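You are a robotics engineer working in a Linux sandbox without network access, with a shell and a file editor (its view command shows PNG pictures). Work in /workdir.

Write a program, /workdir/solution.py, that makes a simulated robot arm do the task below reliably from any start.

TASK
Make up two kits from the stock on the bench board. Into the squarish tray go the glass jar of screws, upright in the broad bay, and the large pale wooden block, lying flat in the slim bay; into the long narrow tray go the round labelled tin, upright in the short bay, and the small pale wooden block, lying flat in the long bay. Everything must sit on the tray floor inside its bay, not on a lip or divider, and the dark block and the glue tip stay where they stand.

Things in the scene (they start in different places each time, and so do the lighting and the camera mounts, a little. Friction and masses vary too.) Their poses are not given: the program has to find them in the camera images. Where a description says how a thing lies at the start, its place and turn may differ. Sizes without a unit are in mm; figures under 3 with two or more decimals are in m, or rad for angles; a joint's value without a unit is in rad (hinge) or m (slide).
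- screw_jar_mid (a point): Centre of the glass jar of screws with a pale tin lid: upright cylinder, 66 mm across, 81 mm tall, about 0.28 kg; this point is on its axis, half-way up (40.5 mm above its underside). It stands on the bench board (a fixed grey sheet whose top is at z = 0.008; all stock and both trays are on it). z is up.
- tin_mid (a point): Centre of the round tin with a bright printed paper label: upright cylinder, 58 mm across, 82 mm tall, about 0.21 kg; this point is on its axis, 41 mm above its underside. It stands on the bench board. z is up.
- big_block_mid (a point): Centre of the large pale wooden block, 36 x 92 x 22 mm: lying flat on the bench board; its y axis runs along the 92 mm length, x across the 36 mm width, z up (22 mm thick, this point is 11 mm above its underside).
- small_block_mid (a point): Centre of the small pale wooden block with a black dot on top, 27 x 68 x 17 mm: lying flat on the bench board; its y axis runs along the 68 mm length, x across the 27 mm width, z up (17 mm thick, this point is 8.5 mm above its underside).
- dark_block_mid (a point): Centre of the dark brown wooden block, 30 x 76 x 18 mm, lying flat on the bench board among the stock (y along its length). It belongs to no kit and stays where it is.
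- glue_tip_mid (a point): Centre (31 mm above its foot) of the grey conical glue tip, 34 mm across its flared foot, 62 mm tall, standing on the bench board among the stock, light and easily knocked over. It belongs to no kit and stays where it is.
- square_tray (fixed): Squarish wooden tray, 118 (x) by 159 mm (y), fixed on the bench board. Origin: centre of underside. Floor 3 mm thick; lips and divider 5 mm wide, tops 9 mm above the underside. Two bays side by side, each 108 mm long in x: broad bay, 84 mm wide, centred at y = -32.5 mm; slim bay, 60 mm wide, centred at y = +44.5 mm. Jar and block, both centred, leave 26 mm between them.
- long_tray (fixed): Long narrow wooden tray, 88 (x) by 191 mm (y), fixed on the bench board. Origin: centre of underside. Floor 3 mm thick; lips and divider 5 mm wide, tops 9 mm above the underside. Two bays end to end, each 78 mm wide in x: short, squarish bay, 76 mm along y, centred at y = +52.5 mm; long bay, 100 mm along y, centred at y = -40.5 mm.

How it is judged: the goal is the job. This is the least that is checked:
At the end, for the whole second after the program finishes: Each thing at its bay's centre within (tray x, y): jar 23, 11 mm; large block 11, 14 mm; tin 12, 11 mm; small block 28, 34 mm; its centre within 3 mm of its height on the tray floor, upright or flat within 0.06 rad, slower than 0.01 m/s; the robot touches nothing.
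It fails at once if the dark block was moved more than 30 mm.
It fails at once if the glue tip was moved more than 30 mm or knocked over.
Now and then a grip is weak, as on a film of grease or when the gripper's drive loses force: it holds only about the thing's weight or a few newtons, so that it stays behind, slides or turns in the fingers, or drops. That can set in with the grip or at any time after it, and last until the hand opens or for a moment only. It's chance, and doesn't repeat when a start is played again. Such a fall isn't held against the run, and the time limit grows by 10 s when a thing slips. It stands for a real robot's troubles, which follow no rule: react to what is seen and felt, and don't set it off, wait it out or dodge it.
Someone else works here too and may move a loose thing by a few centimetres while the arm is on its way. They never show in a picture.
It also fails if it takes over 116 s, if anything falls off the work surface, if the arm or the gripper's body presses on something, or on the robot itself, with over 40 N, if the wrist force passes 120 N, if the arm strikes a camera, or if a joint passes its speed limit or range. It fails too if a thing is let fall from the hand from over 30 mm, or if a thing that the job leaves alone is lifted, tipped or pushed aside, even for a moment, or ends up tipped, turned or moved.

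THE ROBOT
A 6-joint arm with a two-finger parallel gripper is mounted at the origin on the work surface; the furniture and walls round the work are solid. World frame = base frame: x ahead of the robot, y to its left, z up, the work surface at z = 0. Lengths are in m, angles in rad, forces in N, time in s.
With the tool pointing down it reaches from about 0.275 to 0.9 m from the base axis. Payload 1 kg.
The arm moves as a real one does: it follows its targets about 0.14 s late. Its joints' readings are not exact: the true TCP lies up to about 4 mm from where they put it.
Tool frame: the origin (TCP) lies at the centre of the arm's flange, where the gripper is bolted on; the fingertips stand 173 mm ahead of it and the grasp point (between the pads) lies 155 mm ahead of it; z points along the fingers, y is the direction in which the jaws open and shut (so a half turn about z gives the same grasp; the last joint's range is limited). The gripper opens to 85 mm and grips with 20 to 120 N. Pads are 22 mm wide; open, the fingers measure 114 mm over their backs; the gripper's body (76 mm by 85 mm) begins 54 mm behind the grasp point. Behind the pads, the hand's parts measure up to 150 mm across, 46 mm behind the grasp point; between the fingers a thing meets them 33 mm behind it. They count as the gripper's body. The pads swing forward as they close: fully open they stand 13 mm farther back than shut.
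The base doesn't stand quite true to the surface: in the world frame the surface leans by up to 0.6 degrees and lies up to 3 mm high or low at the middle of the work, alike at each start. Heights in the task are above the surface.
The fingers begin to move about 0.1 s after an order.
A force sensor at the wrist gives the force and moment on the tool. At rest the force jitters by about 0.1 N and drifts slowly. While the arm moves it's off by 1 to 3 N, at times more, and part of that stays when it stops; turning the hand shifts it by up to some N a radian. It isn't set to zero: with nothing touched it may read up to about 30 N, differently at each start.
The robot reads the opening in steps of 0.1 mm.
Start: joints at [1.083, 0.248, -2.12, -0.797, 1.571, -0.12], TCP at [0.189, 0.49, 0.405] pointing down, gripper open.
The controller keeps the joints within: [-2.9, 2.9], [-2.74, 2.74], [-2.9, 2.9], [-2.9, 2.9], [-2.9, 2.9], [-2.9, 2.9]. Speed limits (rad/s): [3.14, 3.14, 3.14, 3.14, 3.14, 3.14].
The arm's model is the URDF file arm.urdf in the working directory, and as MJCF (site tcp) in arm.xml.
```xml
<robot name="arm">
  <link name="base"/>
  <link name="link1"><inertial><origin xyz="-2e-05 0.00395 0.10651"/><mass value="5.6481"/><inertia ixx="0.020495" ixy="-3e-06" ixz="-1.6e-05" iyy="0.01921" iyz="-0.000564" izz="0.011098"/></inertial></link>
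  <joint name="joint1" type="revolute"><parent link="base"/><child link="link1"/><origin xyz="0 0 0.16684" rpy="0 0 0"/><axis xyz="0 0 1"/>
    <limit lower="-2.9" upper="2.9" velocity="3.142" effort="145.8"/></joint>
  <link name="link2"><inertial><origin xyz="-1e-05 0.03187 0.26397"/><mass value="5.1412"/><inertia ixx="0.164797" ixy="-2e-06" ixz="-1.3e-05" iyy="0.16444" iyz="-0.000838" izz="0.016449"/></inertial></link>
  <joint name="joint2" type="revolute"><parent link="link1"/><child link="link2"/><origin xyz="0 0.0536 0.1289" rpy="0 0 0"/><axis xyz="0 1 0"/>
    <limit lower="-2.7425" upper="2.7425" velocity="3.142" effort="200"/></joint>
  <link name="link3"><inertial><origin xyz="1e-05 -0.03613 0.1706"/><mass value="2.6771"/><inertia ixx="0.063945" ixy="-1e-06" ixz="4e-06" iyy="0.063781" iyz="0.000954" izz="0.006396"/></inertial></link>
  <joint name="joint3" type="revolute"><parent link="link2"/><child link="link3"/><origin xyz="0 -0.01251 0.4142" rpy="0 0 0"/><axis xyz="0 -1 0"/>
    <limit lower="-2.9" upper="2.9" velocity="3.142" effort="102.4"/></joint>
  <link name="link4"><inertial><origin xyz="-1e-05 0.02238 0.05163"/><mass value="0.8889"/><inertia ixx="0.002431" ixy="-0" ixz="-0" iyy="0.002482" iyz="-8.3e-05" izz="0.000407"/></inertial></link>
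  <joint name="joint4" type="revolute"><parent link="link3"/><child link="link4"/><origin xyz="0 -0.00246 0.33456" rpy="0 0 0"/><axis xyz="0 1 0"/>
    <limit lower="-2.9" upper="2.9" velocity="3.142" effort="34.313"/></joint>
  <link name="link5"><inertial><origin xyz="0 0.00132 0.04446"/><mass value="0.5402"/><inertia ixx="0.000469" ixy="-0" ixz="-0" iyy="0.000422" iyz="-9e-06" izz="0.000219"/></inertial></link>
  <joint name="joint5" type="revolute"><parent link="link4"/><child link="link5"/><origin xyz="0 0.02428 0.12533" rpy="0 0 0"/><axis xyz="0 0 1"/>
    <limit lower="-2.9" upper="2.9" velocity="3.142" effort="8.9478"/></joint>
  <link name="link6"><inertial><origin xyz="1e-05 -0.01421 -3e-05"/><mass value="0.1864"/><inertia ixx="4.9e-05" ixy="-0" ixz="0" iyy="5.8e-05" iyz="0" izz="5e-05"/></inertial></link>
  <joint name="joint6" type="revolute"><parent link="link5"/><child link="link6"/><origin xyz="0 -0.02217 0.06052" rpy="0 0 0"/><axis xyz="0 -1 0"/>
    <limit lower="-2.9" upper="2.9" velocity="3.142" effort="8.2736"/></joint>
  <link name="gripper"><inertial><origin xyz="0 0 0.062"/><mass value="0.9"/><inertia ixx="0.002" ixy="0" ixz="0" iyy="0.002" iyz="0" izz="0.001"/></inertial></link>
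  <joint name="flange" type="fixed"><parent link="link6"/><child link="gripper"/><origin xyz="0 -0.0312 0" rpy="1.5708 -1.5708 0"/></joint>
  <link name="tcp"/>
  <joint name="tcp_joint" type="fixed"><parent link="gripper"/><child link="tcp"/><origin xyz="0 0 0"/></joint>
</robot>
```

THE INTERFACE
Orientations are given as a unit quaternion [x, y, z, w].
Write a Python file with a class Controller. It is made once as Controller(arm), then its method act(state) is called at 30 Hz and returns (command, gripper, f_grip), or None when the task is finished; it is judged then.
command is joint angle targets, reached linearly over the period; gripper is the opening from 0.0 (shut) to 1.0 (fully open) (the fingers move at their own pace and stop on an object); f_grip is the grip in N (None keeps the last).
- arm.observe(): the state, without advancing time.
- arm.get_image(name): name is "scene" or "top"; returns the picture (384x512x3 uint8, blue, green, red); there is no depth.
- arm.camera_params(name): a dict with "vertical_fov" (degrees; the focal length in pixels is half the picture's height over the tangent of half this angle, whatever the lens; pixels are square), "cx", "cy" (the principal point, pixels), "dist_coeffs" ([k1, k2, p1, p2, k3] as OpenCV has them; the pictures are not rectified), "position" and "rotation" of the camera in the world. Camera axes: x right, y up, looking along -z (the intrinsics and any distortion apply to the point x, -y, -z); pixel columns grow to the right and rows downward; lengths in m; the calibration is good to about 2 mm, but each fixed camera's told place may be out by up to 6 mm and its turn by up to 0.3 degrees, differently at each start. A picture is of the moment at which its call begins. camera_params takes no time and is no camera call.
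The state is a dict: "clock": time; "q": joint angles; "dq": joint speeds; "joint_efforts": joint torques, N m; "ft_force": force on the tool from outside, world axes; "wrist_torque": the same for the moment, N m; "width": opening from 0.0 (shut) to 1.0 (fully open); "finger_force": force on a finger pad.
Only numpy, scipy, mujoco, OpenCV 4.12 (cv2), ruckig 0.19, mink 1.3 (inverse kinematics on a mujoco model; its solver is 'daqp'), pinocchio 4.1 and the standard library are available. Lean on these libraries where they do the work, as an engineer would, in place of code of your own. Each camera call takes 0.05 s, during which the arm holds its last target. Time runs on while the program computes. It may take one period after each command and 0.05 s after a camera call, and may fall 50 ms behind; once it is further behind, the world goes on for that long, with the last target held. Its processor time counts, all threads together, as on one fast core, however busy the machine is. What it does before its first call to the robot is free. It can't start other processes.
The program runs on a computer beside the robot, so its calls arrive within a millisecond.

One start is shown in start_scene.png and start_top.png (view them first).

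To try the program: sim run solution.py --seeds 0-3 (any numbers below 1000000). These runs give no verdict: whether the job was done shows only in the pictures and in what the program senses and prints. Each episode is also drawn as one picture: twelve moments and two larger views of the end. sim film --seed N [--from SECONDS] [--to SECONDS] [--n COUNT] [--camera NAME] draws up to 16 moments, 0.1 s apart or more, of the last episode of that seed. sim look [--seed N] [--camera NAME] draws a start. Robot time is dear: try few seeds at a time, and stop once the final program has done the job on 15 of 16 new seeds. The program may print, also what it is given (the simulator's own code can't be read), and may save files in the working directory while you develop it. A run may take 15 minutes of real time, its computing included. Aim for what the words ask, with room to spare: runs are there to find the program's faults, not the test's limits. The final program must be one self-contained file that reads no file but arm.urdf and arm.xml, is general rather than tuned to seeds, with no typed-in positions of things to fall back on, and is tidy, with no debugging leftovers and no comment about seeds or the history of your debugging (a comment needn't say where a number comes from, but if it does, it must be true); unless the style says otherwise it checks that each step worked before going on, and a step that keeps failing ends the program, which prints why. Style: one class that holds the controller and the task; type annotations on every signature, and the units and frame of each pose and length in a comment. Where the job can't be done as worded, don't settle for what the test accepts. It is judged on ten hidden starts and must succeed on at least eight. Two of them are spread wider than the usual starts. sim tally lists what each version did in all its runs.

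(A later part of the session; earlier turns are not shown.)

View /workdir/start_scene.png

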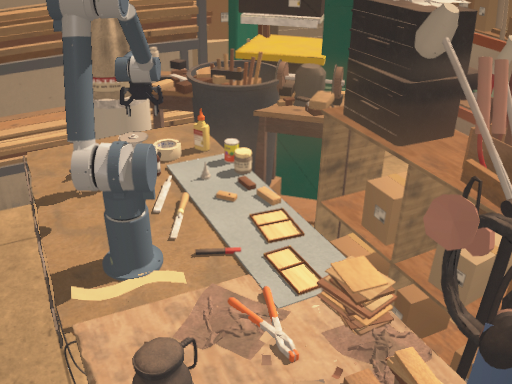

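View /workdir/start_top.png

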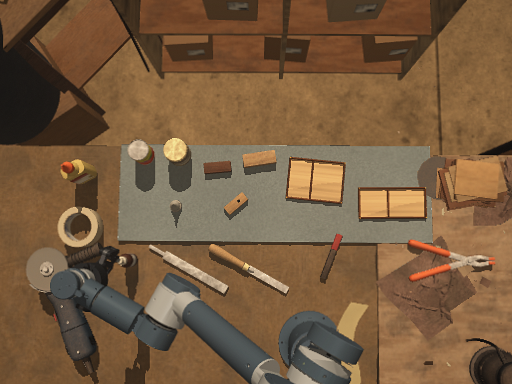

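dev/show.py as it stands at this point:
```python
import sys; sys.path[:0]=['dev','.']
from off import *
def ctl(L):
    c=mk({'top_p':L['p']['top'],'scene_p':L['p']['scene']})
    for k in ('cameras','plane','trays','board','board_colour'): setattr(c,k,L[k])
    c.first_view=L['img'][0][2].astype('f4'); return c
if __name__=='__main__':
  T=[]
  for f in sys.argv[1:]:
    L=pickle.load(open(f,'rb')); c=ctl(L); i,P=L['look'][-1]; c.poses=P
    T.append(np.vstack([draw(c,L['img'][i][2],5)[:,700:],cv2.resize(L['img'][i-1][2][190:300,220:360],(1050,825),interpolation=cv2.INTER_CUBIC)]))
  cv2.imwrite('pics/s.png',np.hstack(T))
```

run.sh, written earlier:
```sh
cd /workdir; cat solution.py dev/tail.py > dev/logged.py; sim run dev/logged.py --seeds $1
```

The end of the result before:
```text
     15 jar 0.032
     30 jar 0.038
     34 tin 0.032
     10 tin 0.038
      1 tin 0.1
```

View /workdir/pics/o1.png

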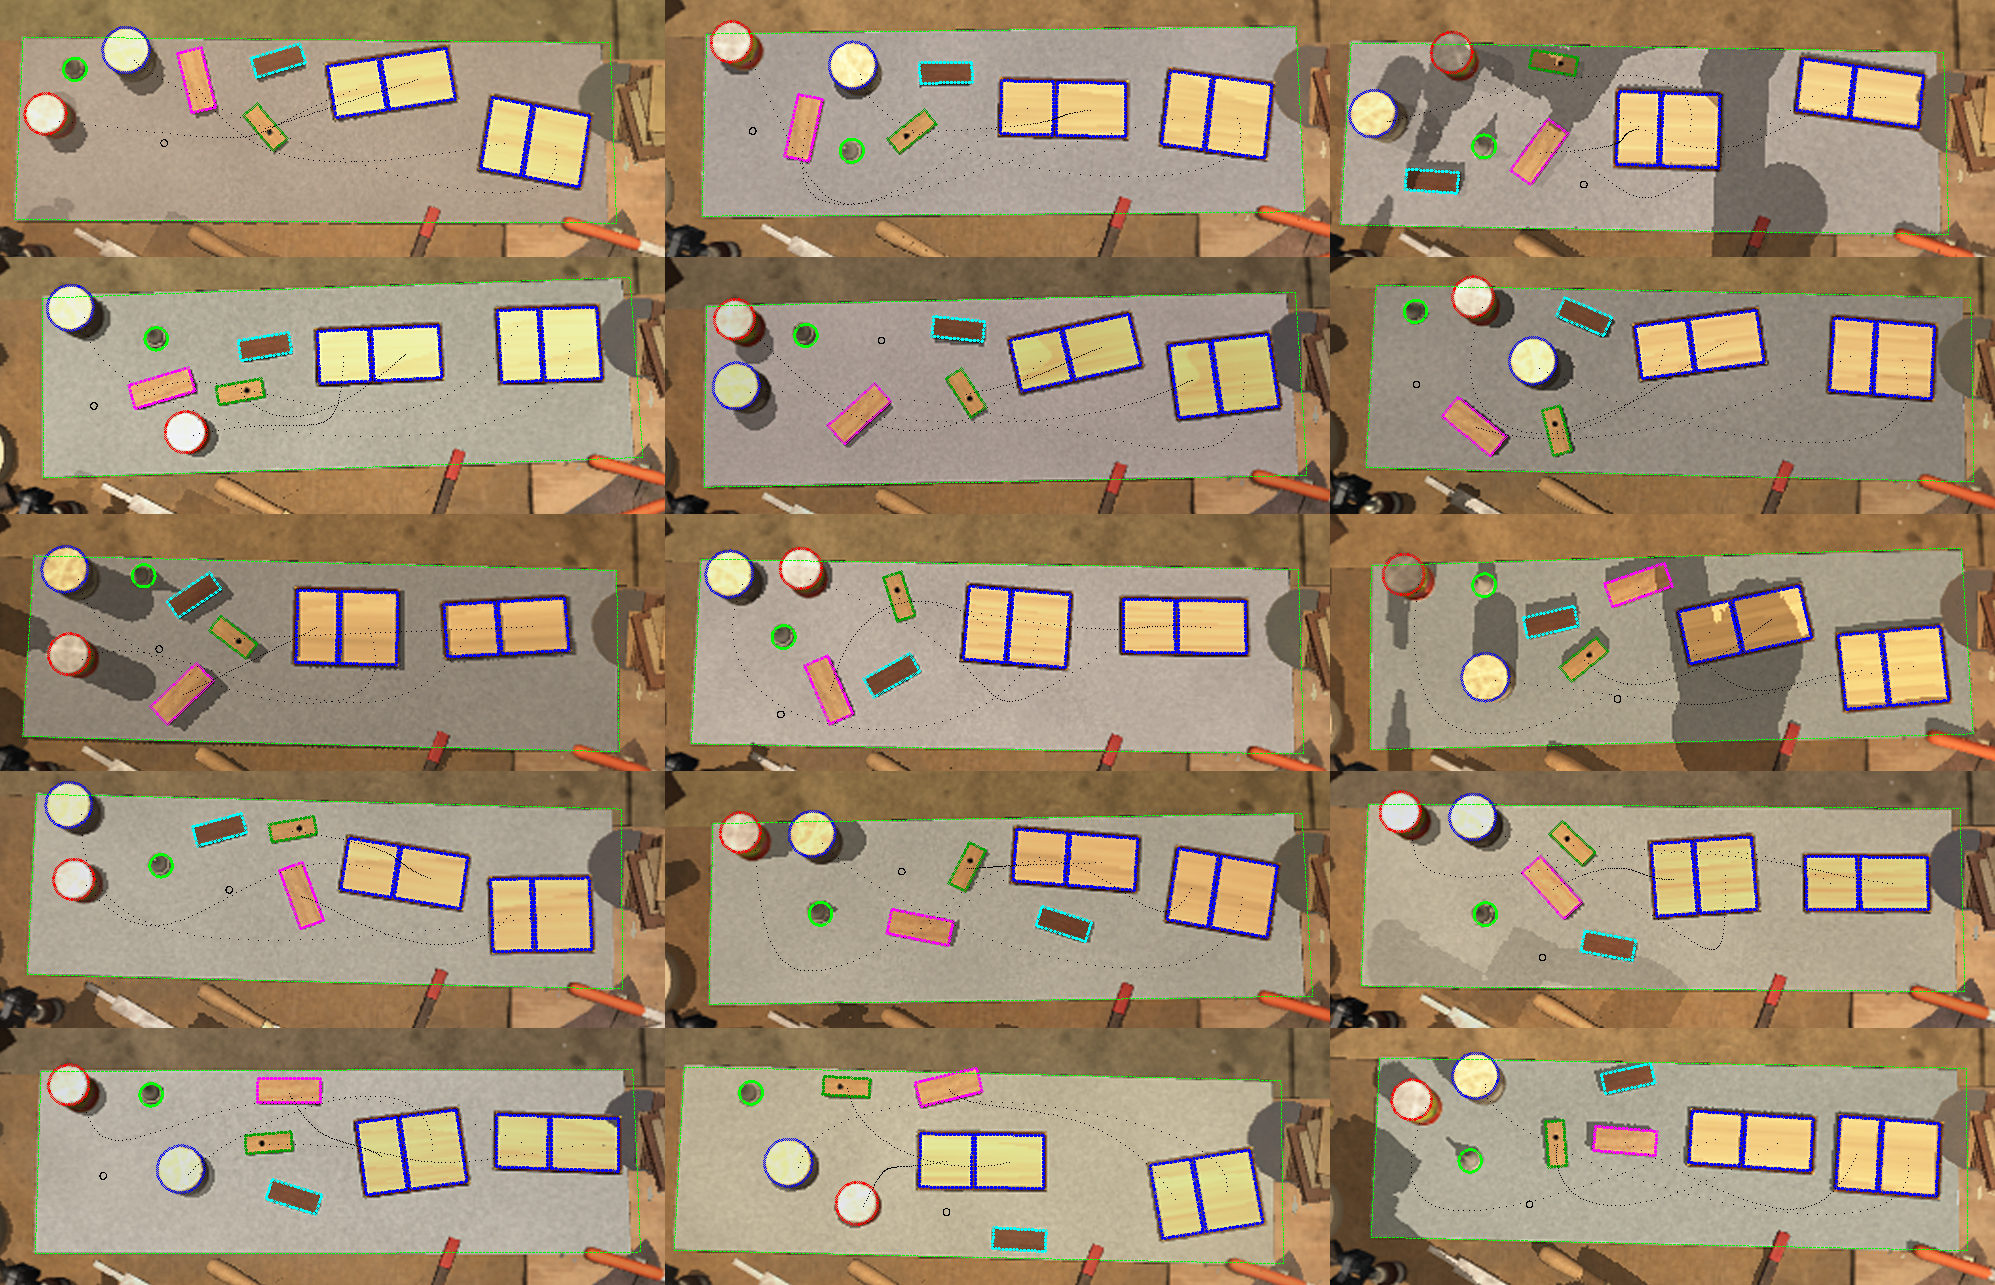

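```bash
cd /workdir; sim run solution.py --seeds 200-207 | tee dev/f1.txt
cat > dev/ends.py <<'E'
import sys,cv2,re,numpy as np
fs=re.findall(r'picture: (\S+)',open(sys.argv[1]).read()); T=[]
for f in fs:
    im=cv2.imread(f); a=cv2.resize(im[830:975,125:525],None,fx=1.7,fy=1.7,interpolation=cv2.INTER_CUBIC); b=cv2.resize(im[835:1030,800:1020],None,fx=1.4,fy=a.shape[0]/195,interpolation=cv2.INTER_CUBIC)
    o=cv2.convertScaleAbs(np.hstack([a,b[:a.shape[0]]]),alpha=1.35); cv2.putText(o,f.split('_')[-1][:-4],(5,20),0,.7,(255,255,255),2); T.append(o)
T+=[T[0]*0]*(len(T)%2)
cv2.imwrite('pics/ends.png',np.vstack([np.hstack(T[i:i+2]) for i in range(0,len(T),2)]))
E
python dev/ends.py dev/f1.txt
```

View /workdir/pics/ends.png

```text
seed 200: ran (73.43 s, 1.82 s of it while the program computed)
  peaks (forces smoothed over 0.04 s; joint_speed as a share of its limit): {'wrist_N': 14.1, 'joint_speed': 0.6}
  printed:
     20.5 s  small block: it slipped out of the fingers
     31.2 s  small block: set down
     41.1 s  big block: the grip faltered, so it may hang lower and is carried higher
     44.7 s  big block: it landed +5 mm off the height expected
     55.6 s  tin: set down
     69.4 s  jar: set down
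     72.0 s  done: both kits are made up
seed 201: ran (63.8 s, 0.88 s of it while the program computed)
  peaks (forces smoothed over 0.04 s; joint_speed as a share of its limit): {'wrist_N': 14.52, 'joint_speed': 0.59}
  printed:
     23.0 s  small block: set down
     35.0 s  big block: set down
     47.7 s  tin: set down
     59.8 s  jar: set down
     62.3 s  done: both kits are made up
seed 202: ran (61.75 s, 0.83 s of it while the program computed)
  peaks (forces smoothed over 0.04 s; joint_speed as a share of its limit): {'wrist_N': 13.78, 'joint_speed': 0.45}
  printed:
     22.8 s  small block: set down
     34.5 s  big block: set down
     45.1 s  tin: set down
     57.7 s  jar: set down
     60.3 s  done: both kits are made up
seed 203: ran (74.3 s, 2.3 s of it while the program computed)
  peaks (forces smoothed over 0.04 s; joint_speed as a share of its limit): {'wrist_N': 93.73, 'joint_speed': 0.61}; upsets: ['screw_jar was moved 23 mm at 57.6 s']
  printed:
     28.0 s  small block: set down
     43.3 s  big block: it landed -10 mm off the height expected
     54.4 s  tin: set down
     58.1 s  jar: not gripped, as the jar has moved
     70.1 s  jar: set down
     72.7 s  done: both kits are made up
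seed 204: ran (80.65 s, 1.67 s of it while the program computed)
  peaks (forces smoothed over 0.04 s; joint_speed as a share of its limit): {'wrist_N': 11.65, 'joint_speed': 0.54}
  printed:
     19.5 s  small block: it slipped out of the fingers
     30.1 s  small block: set down
     42.1 s  tin: set down
     44.2 s  moving the jar out of the way of the big block
     51.6 s  jar: set down
     62.9 s  big block: set down
     76.5 s  jar: set down
     79.1 s  done: both kits are made up
seed 205: ran (68.78 s, 1.5 s of it while the program computed)
  peaks (forces smoothed over 0.04 s; joint_speed as a share of its limit): {'wrist_N': 13.75, 'joint_speed': 0.6}; upsets: ['screw_jar was moved 21 mm at 1.1 s']
  printed:
     25.6 s  big block: set down
     36.9 s  tin: set down
     51.0 s  jar: set down
     63.5 s  small block: set down
     67.2 s  done: both kits are made up
seed 206: ran (66.47 s, 1.62 s of it while the program computed)
  peaks (forces smoothed over 0.04 s; joint_speed as a share of its limit): {'wrist_N': 11.59, 'joint_speed': 0.6}; upsets: ['screw_jar was moved 22 mm at 1.2 s']
  printed:
     23.5 s  small block: set down
     37.4 s  big block: set down
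     49.6 s  tin: set down
     62.3 s  jar: set down
     64.9 s  done: both kits are made up
seed 207: ran (70.14 s, 1.02 s of it while the program computed)
  peaks (forces smoothed over 0.04 s; joint_speed as a share of its limit): {'wrist_N': 14.04, 'joint_speed': 0.6}; upsets: ['screw_jar was moved 16 mm at 0.9 s']
  printed:
     23.7 s  small block: set down
     30.7 s  big block: it slipped out of the fingers
     42.4 s  big block: set down
     54.0 s  tin: set down
     66.1 s  jar: set down
     68.7 s  done: both kits are made up
seed 200 drawn, picture: /workdir/pics/film_66_200.png
seed 201 drawn, picture: /workdir/pics/film_66_201.png
seed 202 drawn, picture: /workdir/pics/film_66_202.png
seed 203 drawn, picture: /workdir/pics/film_66_203.png
seed 204 drawn, picture: /workdir/pics/film_66_204.png
seed 205 drawn, picture: /workdir/pics/film_66_205.png
seed 206 drawn, picture: /workdir/pics/film_66_206.png
seed 207 drawn, picture: /workdir/pics/film_66_207.png
8 run
```

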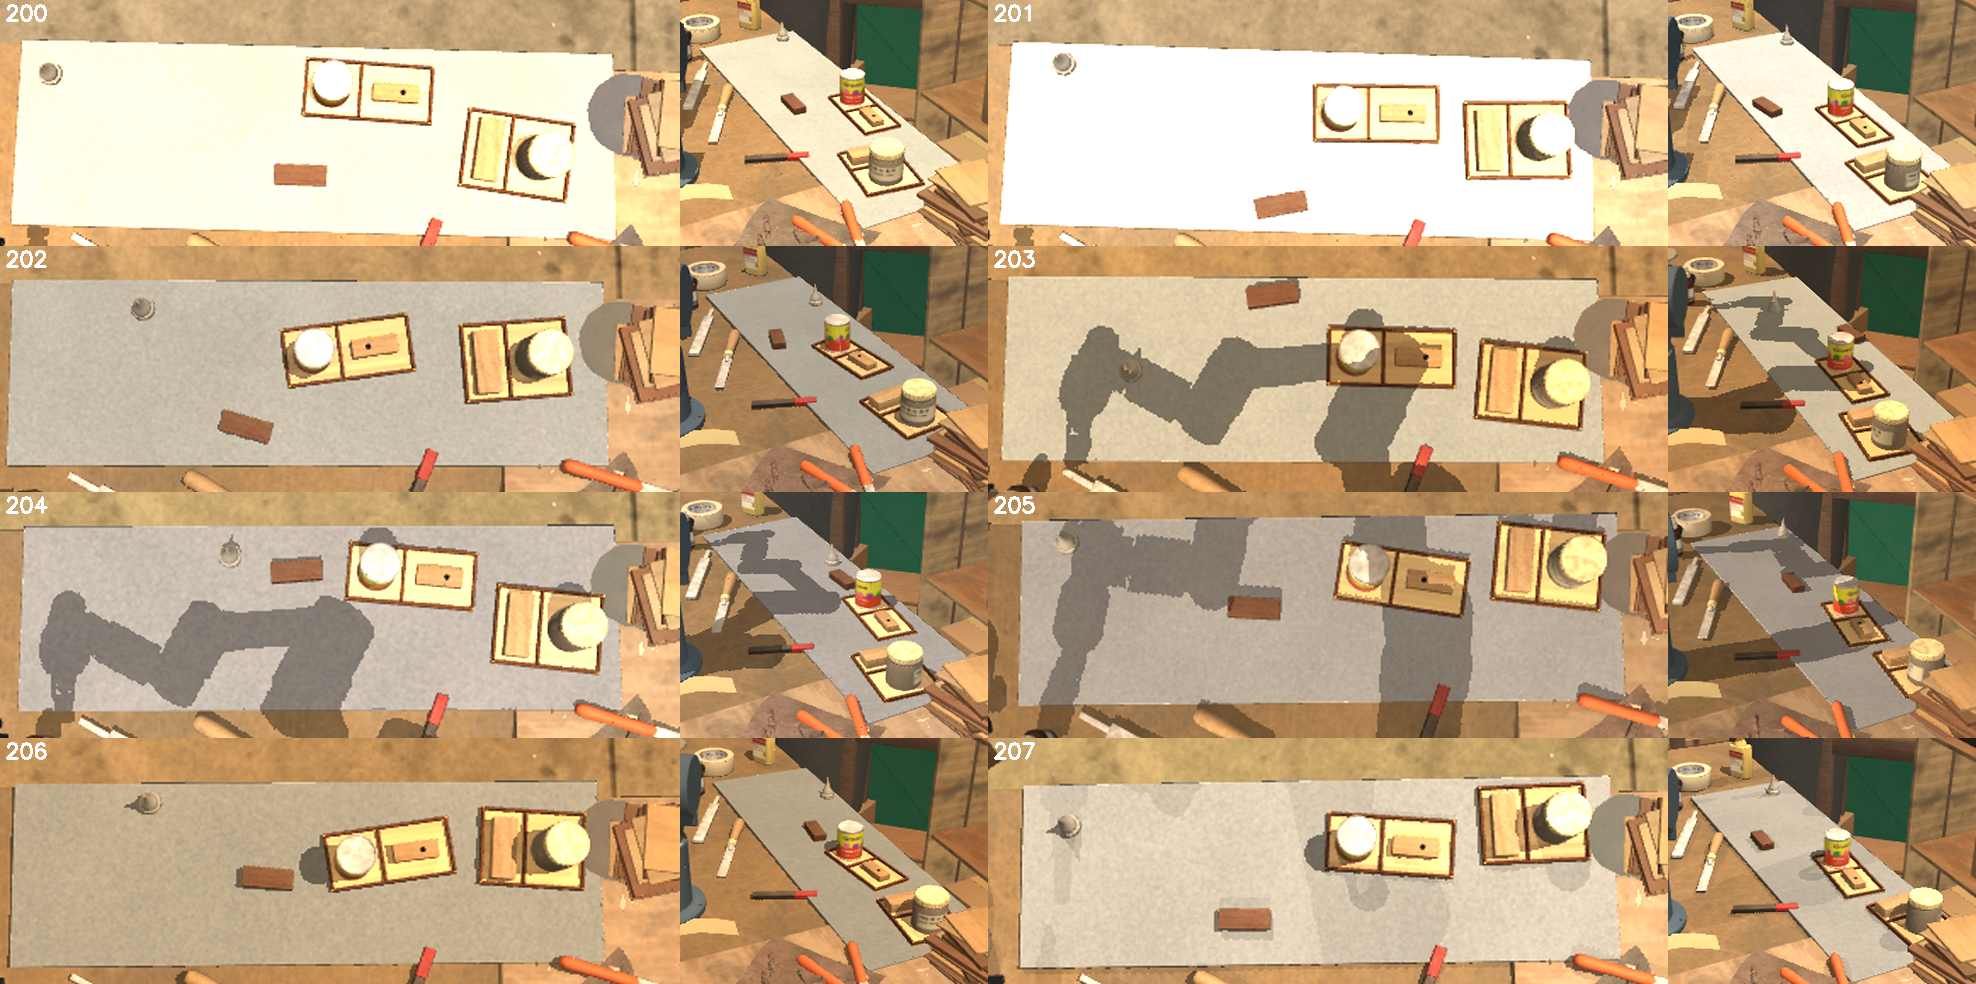

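```bash
cd /workdir; sim film --seed 203 --from 33 --to 38 --n 16; cp pics/film_66_203.png pics/keep203.png;  bash dev/run.sh 203,204
```

```text
picture: /workdir/pics/part_3_203.png
seed 203: ran (81.43 s, 2.77 s of it while the program computed)
  peaks (forces smoothed over 0.04 s; joint_speed as a share of its limit): {'wrist_N': 17.78, 'joint_speed': 0.61}; upsets: ['screw_jar was moved 23 mm at 64.6 s']
  printed:
    /workdir/data/r1799218471247208.pkl
      0.0    look [0.86 0.77 0.69 0.4  0.72 0.56] 
      1.5    look [0.88 0.78 0.71 0.69 0.76 0.6 ] 
      5.8    touch 1.3 w -0.0
     10.6    touch -3.1 w -0.0
     14.4    touch -0.4 w -0.0
    cap [0.84 0.89] px before [-2.406  0.865 -4.107  1.706 -4.95   1.044] after [-0.02  -0.084 -0.045  0.22   0.03  -0.129] dpos [ 0.584 -4.697  9.923] plane [ 7.333 -1.288  8.096]
     17.3    look [0.85 0.78 0.71 0.33 0.72 0.57] 
     18.6    look [0.85 0.79 0.71 0.71 0.77 0.62] 
     23.4 s  small block: it slipped out of the fingers
     25.2    look [0.86 0.79 0.7  0.33 0.76 0.57]  | glue tip moved [-2. -2.]
     26.4    look [0.86 0.79 0.71 0.71 0.81 0.63]  | glue tip moved [2. 2.]
     35.6    touch -0.4 w 25.1
     36.0 s  small block: set down
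     38.5    look [0.86 0.78 0.71 0.5  0.53 0.57]  | small block moved [  19. -344.] bay err [ 1.1 -0.2] yaw 0.01 | glue tip moved [-2. -2.]
     39.8    look [0.86 0.79 0.7  0.72 0.71 0.62]  | glue tip moved [2. 2.]
     50.0    touch -0.0 w 34.4
     50.4 s  big block: set down
     53.0    look [0.86 0.79 0.7  0.76 0.54 0.57]  | big block moved [   1. -361.] bay err [-1.2  0. ] yaw -0.01 | glue tip moved [-2. -2.]
     61.0    touch -0.8 w 56.3
     61.4 s  tin: set down
     63.5    look [0.86 0.7  0.7  0.76 0.54 0.56]  | tin moved [ -81. -238.] bay err [0.1 0.3] yaw 0.02
     65.1 s  jar: not gripped, as the jar has moved
     66.3    look [0.88 0.69 0.71 0.76 0.54 0.57]  | jar moved [-11.  20.]
     76.6    touch -1.5 w 63.1
     77.0 s  jar: set down
     79.7    look [0.84 0.71 0.71 0.76 0.55 0.56]  | jar moved [-121. -772.] bay err [ 0.3 -0.2] yaw 0.10
     79.7 s  done: both kits are made up
seed 204: ran (74.4 s, 1.68 s of it while the program computed)
  peaks (forces smoothed over 0.04 s; joint_speed as a share of its limit): {'wrist_N': 11.65, 'joint_speed': 0.54}
  printed:
    /workdir/data/r1799218471162447.pkl
      0.0    look [0.89 0.8  0.77 0.74 0.72 0.6 ] 
      4.4    touch -0.0 w -0.0
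      8.3    touch -1.7 w -0.0
     12.0    touch -0.9 w 0.0
    cap [0.84 0.9 ] px before [ 2.615 -0.653  1.001 -0.204 -0.489 -0.419] after [ 0.078 -0.064  0.038 -0.051 -0.089  0.095] dpos [-2.867  3.705 14.741] plane [6.651 0.478 7.572]
     14.9    look [0.89 0.81 0.8  0.76 0.72 0.61] 
     23.3    touch -0.2 w 25.1
     23.7 s  small block: set down
     26.2    look [0.89 0.81 0.79 0.76 0.66 0.61]  | small block moved [ 107. -307.] bay err [ 2.  -0.8] yaw -0.02
     35.3    touch -1.0 w 56.3
     35.7 s  tin: set down
     37.9    look [0.89 0.77 0.79 0.75 0.67 0.61]  | tin moved [  40. -435.] bay err [1.9 0.1] yaw 0.09
     37.9 s  moving the jar out of the way of the big block
     44.9    touch 0.5 w 63.2
     45.2 s  jar: set down
     46.9    look [0.87 0.77 0.78 0.74 0.67 0.62]  | jar moved [29. 96.]
     56.1    touch -0.9 w 34.4
     56.5 s  big block: set down
     59.2    look [0.88 0.76 0.78 0.76 0.66 0.61]  | big block moved [  13. -544.] bay err [-0.1  0.1] yaw -0.02
     69.7    touch -1.4 w 63.2
     70.1 s  jar: set down
     72.7    look [0.74 0.71 0.79 0.75 0.66 0.61]  | jar moved [-111. -729.] bay err [ 0.5 -0.7] yaw 0.11
     72.7 s  done: both kits are made up
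seed 203 drawn, picture: /workdir/pics/film_68_203.png
seed 204 drawn, picture: /workdir/pics/film_68_204.png
2 run
```

View /workdir/pics/part_3_203.png

```bash
cd /workdir; python - <<'E'
import pickle,numpy as np,cv2,sys
sys.path[:0]=['dev','.']
from show import *
np.set_printoptions(precision=1,suppress=True,linewidth=200)
L=pickle.load(open('/workdir/data/r1799218471247208.pkl','rb'))
for i,j in L['jobs']: print(j.name,j.pick*1e3,j.place*1e3,j.grip,j.opening,j.gap)
for k,(st,t,h,o) in enumerate(L['log']):
    if (22<st['clock']<23.4 and k%2==0): print('%.2f'%st['clock'],h[:3]*1e3,st['ft_force'],round(st['width']*85,1),round(st['finger_force'],1))
c=ctl(L); T=[]
for k in (0,2,4,6,7):
    i,P=L['look'][k]; c.poses=P; T.append(draw(c,L['img'][i][2],4.5)[:,:950]); print(P['big block']*1e3)
T.append(T[0]*0)
cv2.imwrite('pics/s.png',np.vstack([np.hstack(T[i:i+2]) for i in (0,2,4)]))
E
```

View /workdir/pics/s.png

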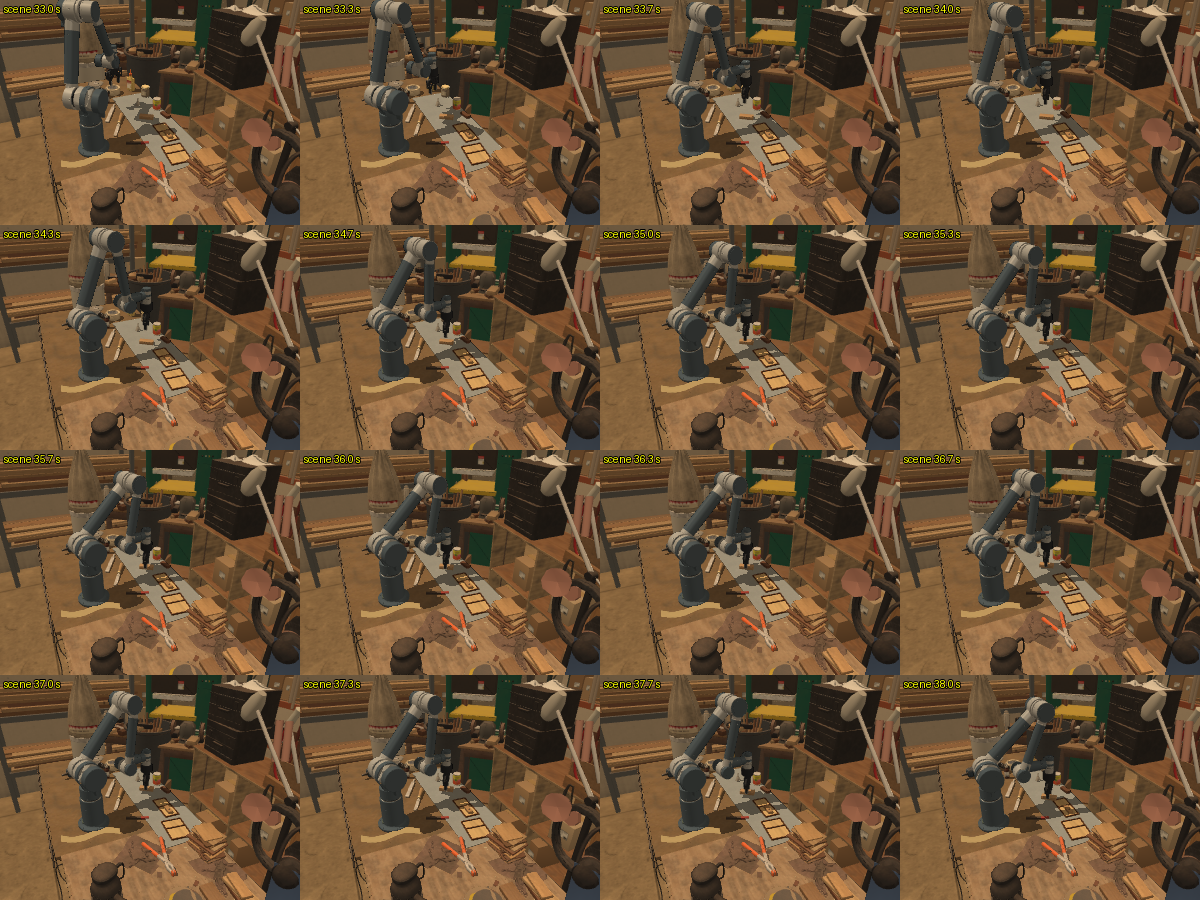

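```text
small block [ 403.2  258.6 -569.9] [427.3 -86.5 -17.2] 0.0085 0.053 0.013606364601124857
small block [ 401.8  259.4 -575.3] [427.3 -86.5 -17.2] 0.0085 0.053 0.014739646630089013
big block [391.5 168.  994.9] [  393.8  -193.1 -1675. ] 0.0095 0.062 0.04389408269619575
tin [  510.4   259.5 -3141.6] [  429.1    21.4 -3158.8] 0.06 0.084 0.030164659364847173
jar [  518.5   482.2 -3141.6] [  385.8  -269.7 -3245.8] 0.059 0.085 0.025915262576187696
jar [  507.4   502.4 -3141.6] [  385.8  -269.7 -3245.8] 0.059 0.085 0.025754166665160214
22.05 [403.1 258.4  37.4] [-10.3  18.9   5.6] 53.0 0.0
22.12 [402.9 258.4  35.6] [-10.3  18.9   5.8] 53.0 0.0
22.18 [403.1 258.5  35.3] [-9.9 18.9  6.3] 53.0 0.0
22.25 [403.4 258.6  35.3] [-10.1  18.9   6.3] 53.0 0.0
22.32 [403.4 258.6  35.4] [-10.2  18.9   6.3] 53.0 0.0
22.38 [403.4 258.6  35.4] [-9.8 18.6  6.2] 44.7 0.0
22.45 [403.4 258.6  35.4] [-9.9 18.8  6.3] 34.9 0.0
22.52 [403.8 258.7  35.8] [-9.5 18.3  9.1] 25.3 44.9
22.58 [403.8 258.8  35.8] [-10.1  18.9   8.8] 25.1 50.6
22.65 [403.8 258.8  35.8] [-10.3  18.8   8.7] 25.1 50.6
22.72 [403.9 258.8  35.8] [-9.9 18.5  8.1] 25.1 50.4
22.78 [403.7 258.8  35.6] [-9.8 18.5  6.4] 26.1 24.4
22.85 [403.3 258.5  35.5] [-10.1  18.7   5.4] 26.8 2.6
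22.92 [403.4 258.6  38.9] [-10.5  19.    4.9] 26.8 1.0
22.98 [404.4 259.   46.2] [-9.6 18.1  7. ] 26.1 0.0
23.05 [404.8 259.3  54.1] [-10.2  18.5   5.1] 16.8 0.0
23.12 [405.  259.4  62. ] [-10.5  17.9   5.9] 6.1 0.0
23.18 [405.4 259.6  68.8] [-10.4  18.3   6.1] 0.1 0.0
23.25 [405.2 259.5  72.4] [-10.4  18.8   6.6] 0.0 0.0
23.32 [404.3 259.1  73.2] [-10.4  18.6   6.4] 0.0 0.0
23.38 [403.7 258.8  73.2] [-10.5  18.5   6.2] 0.0 0.0
Traceback (most recent call last):
  File "<stdin>", line 11, in <module>
KeyError: 'big block'
```

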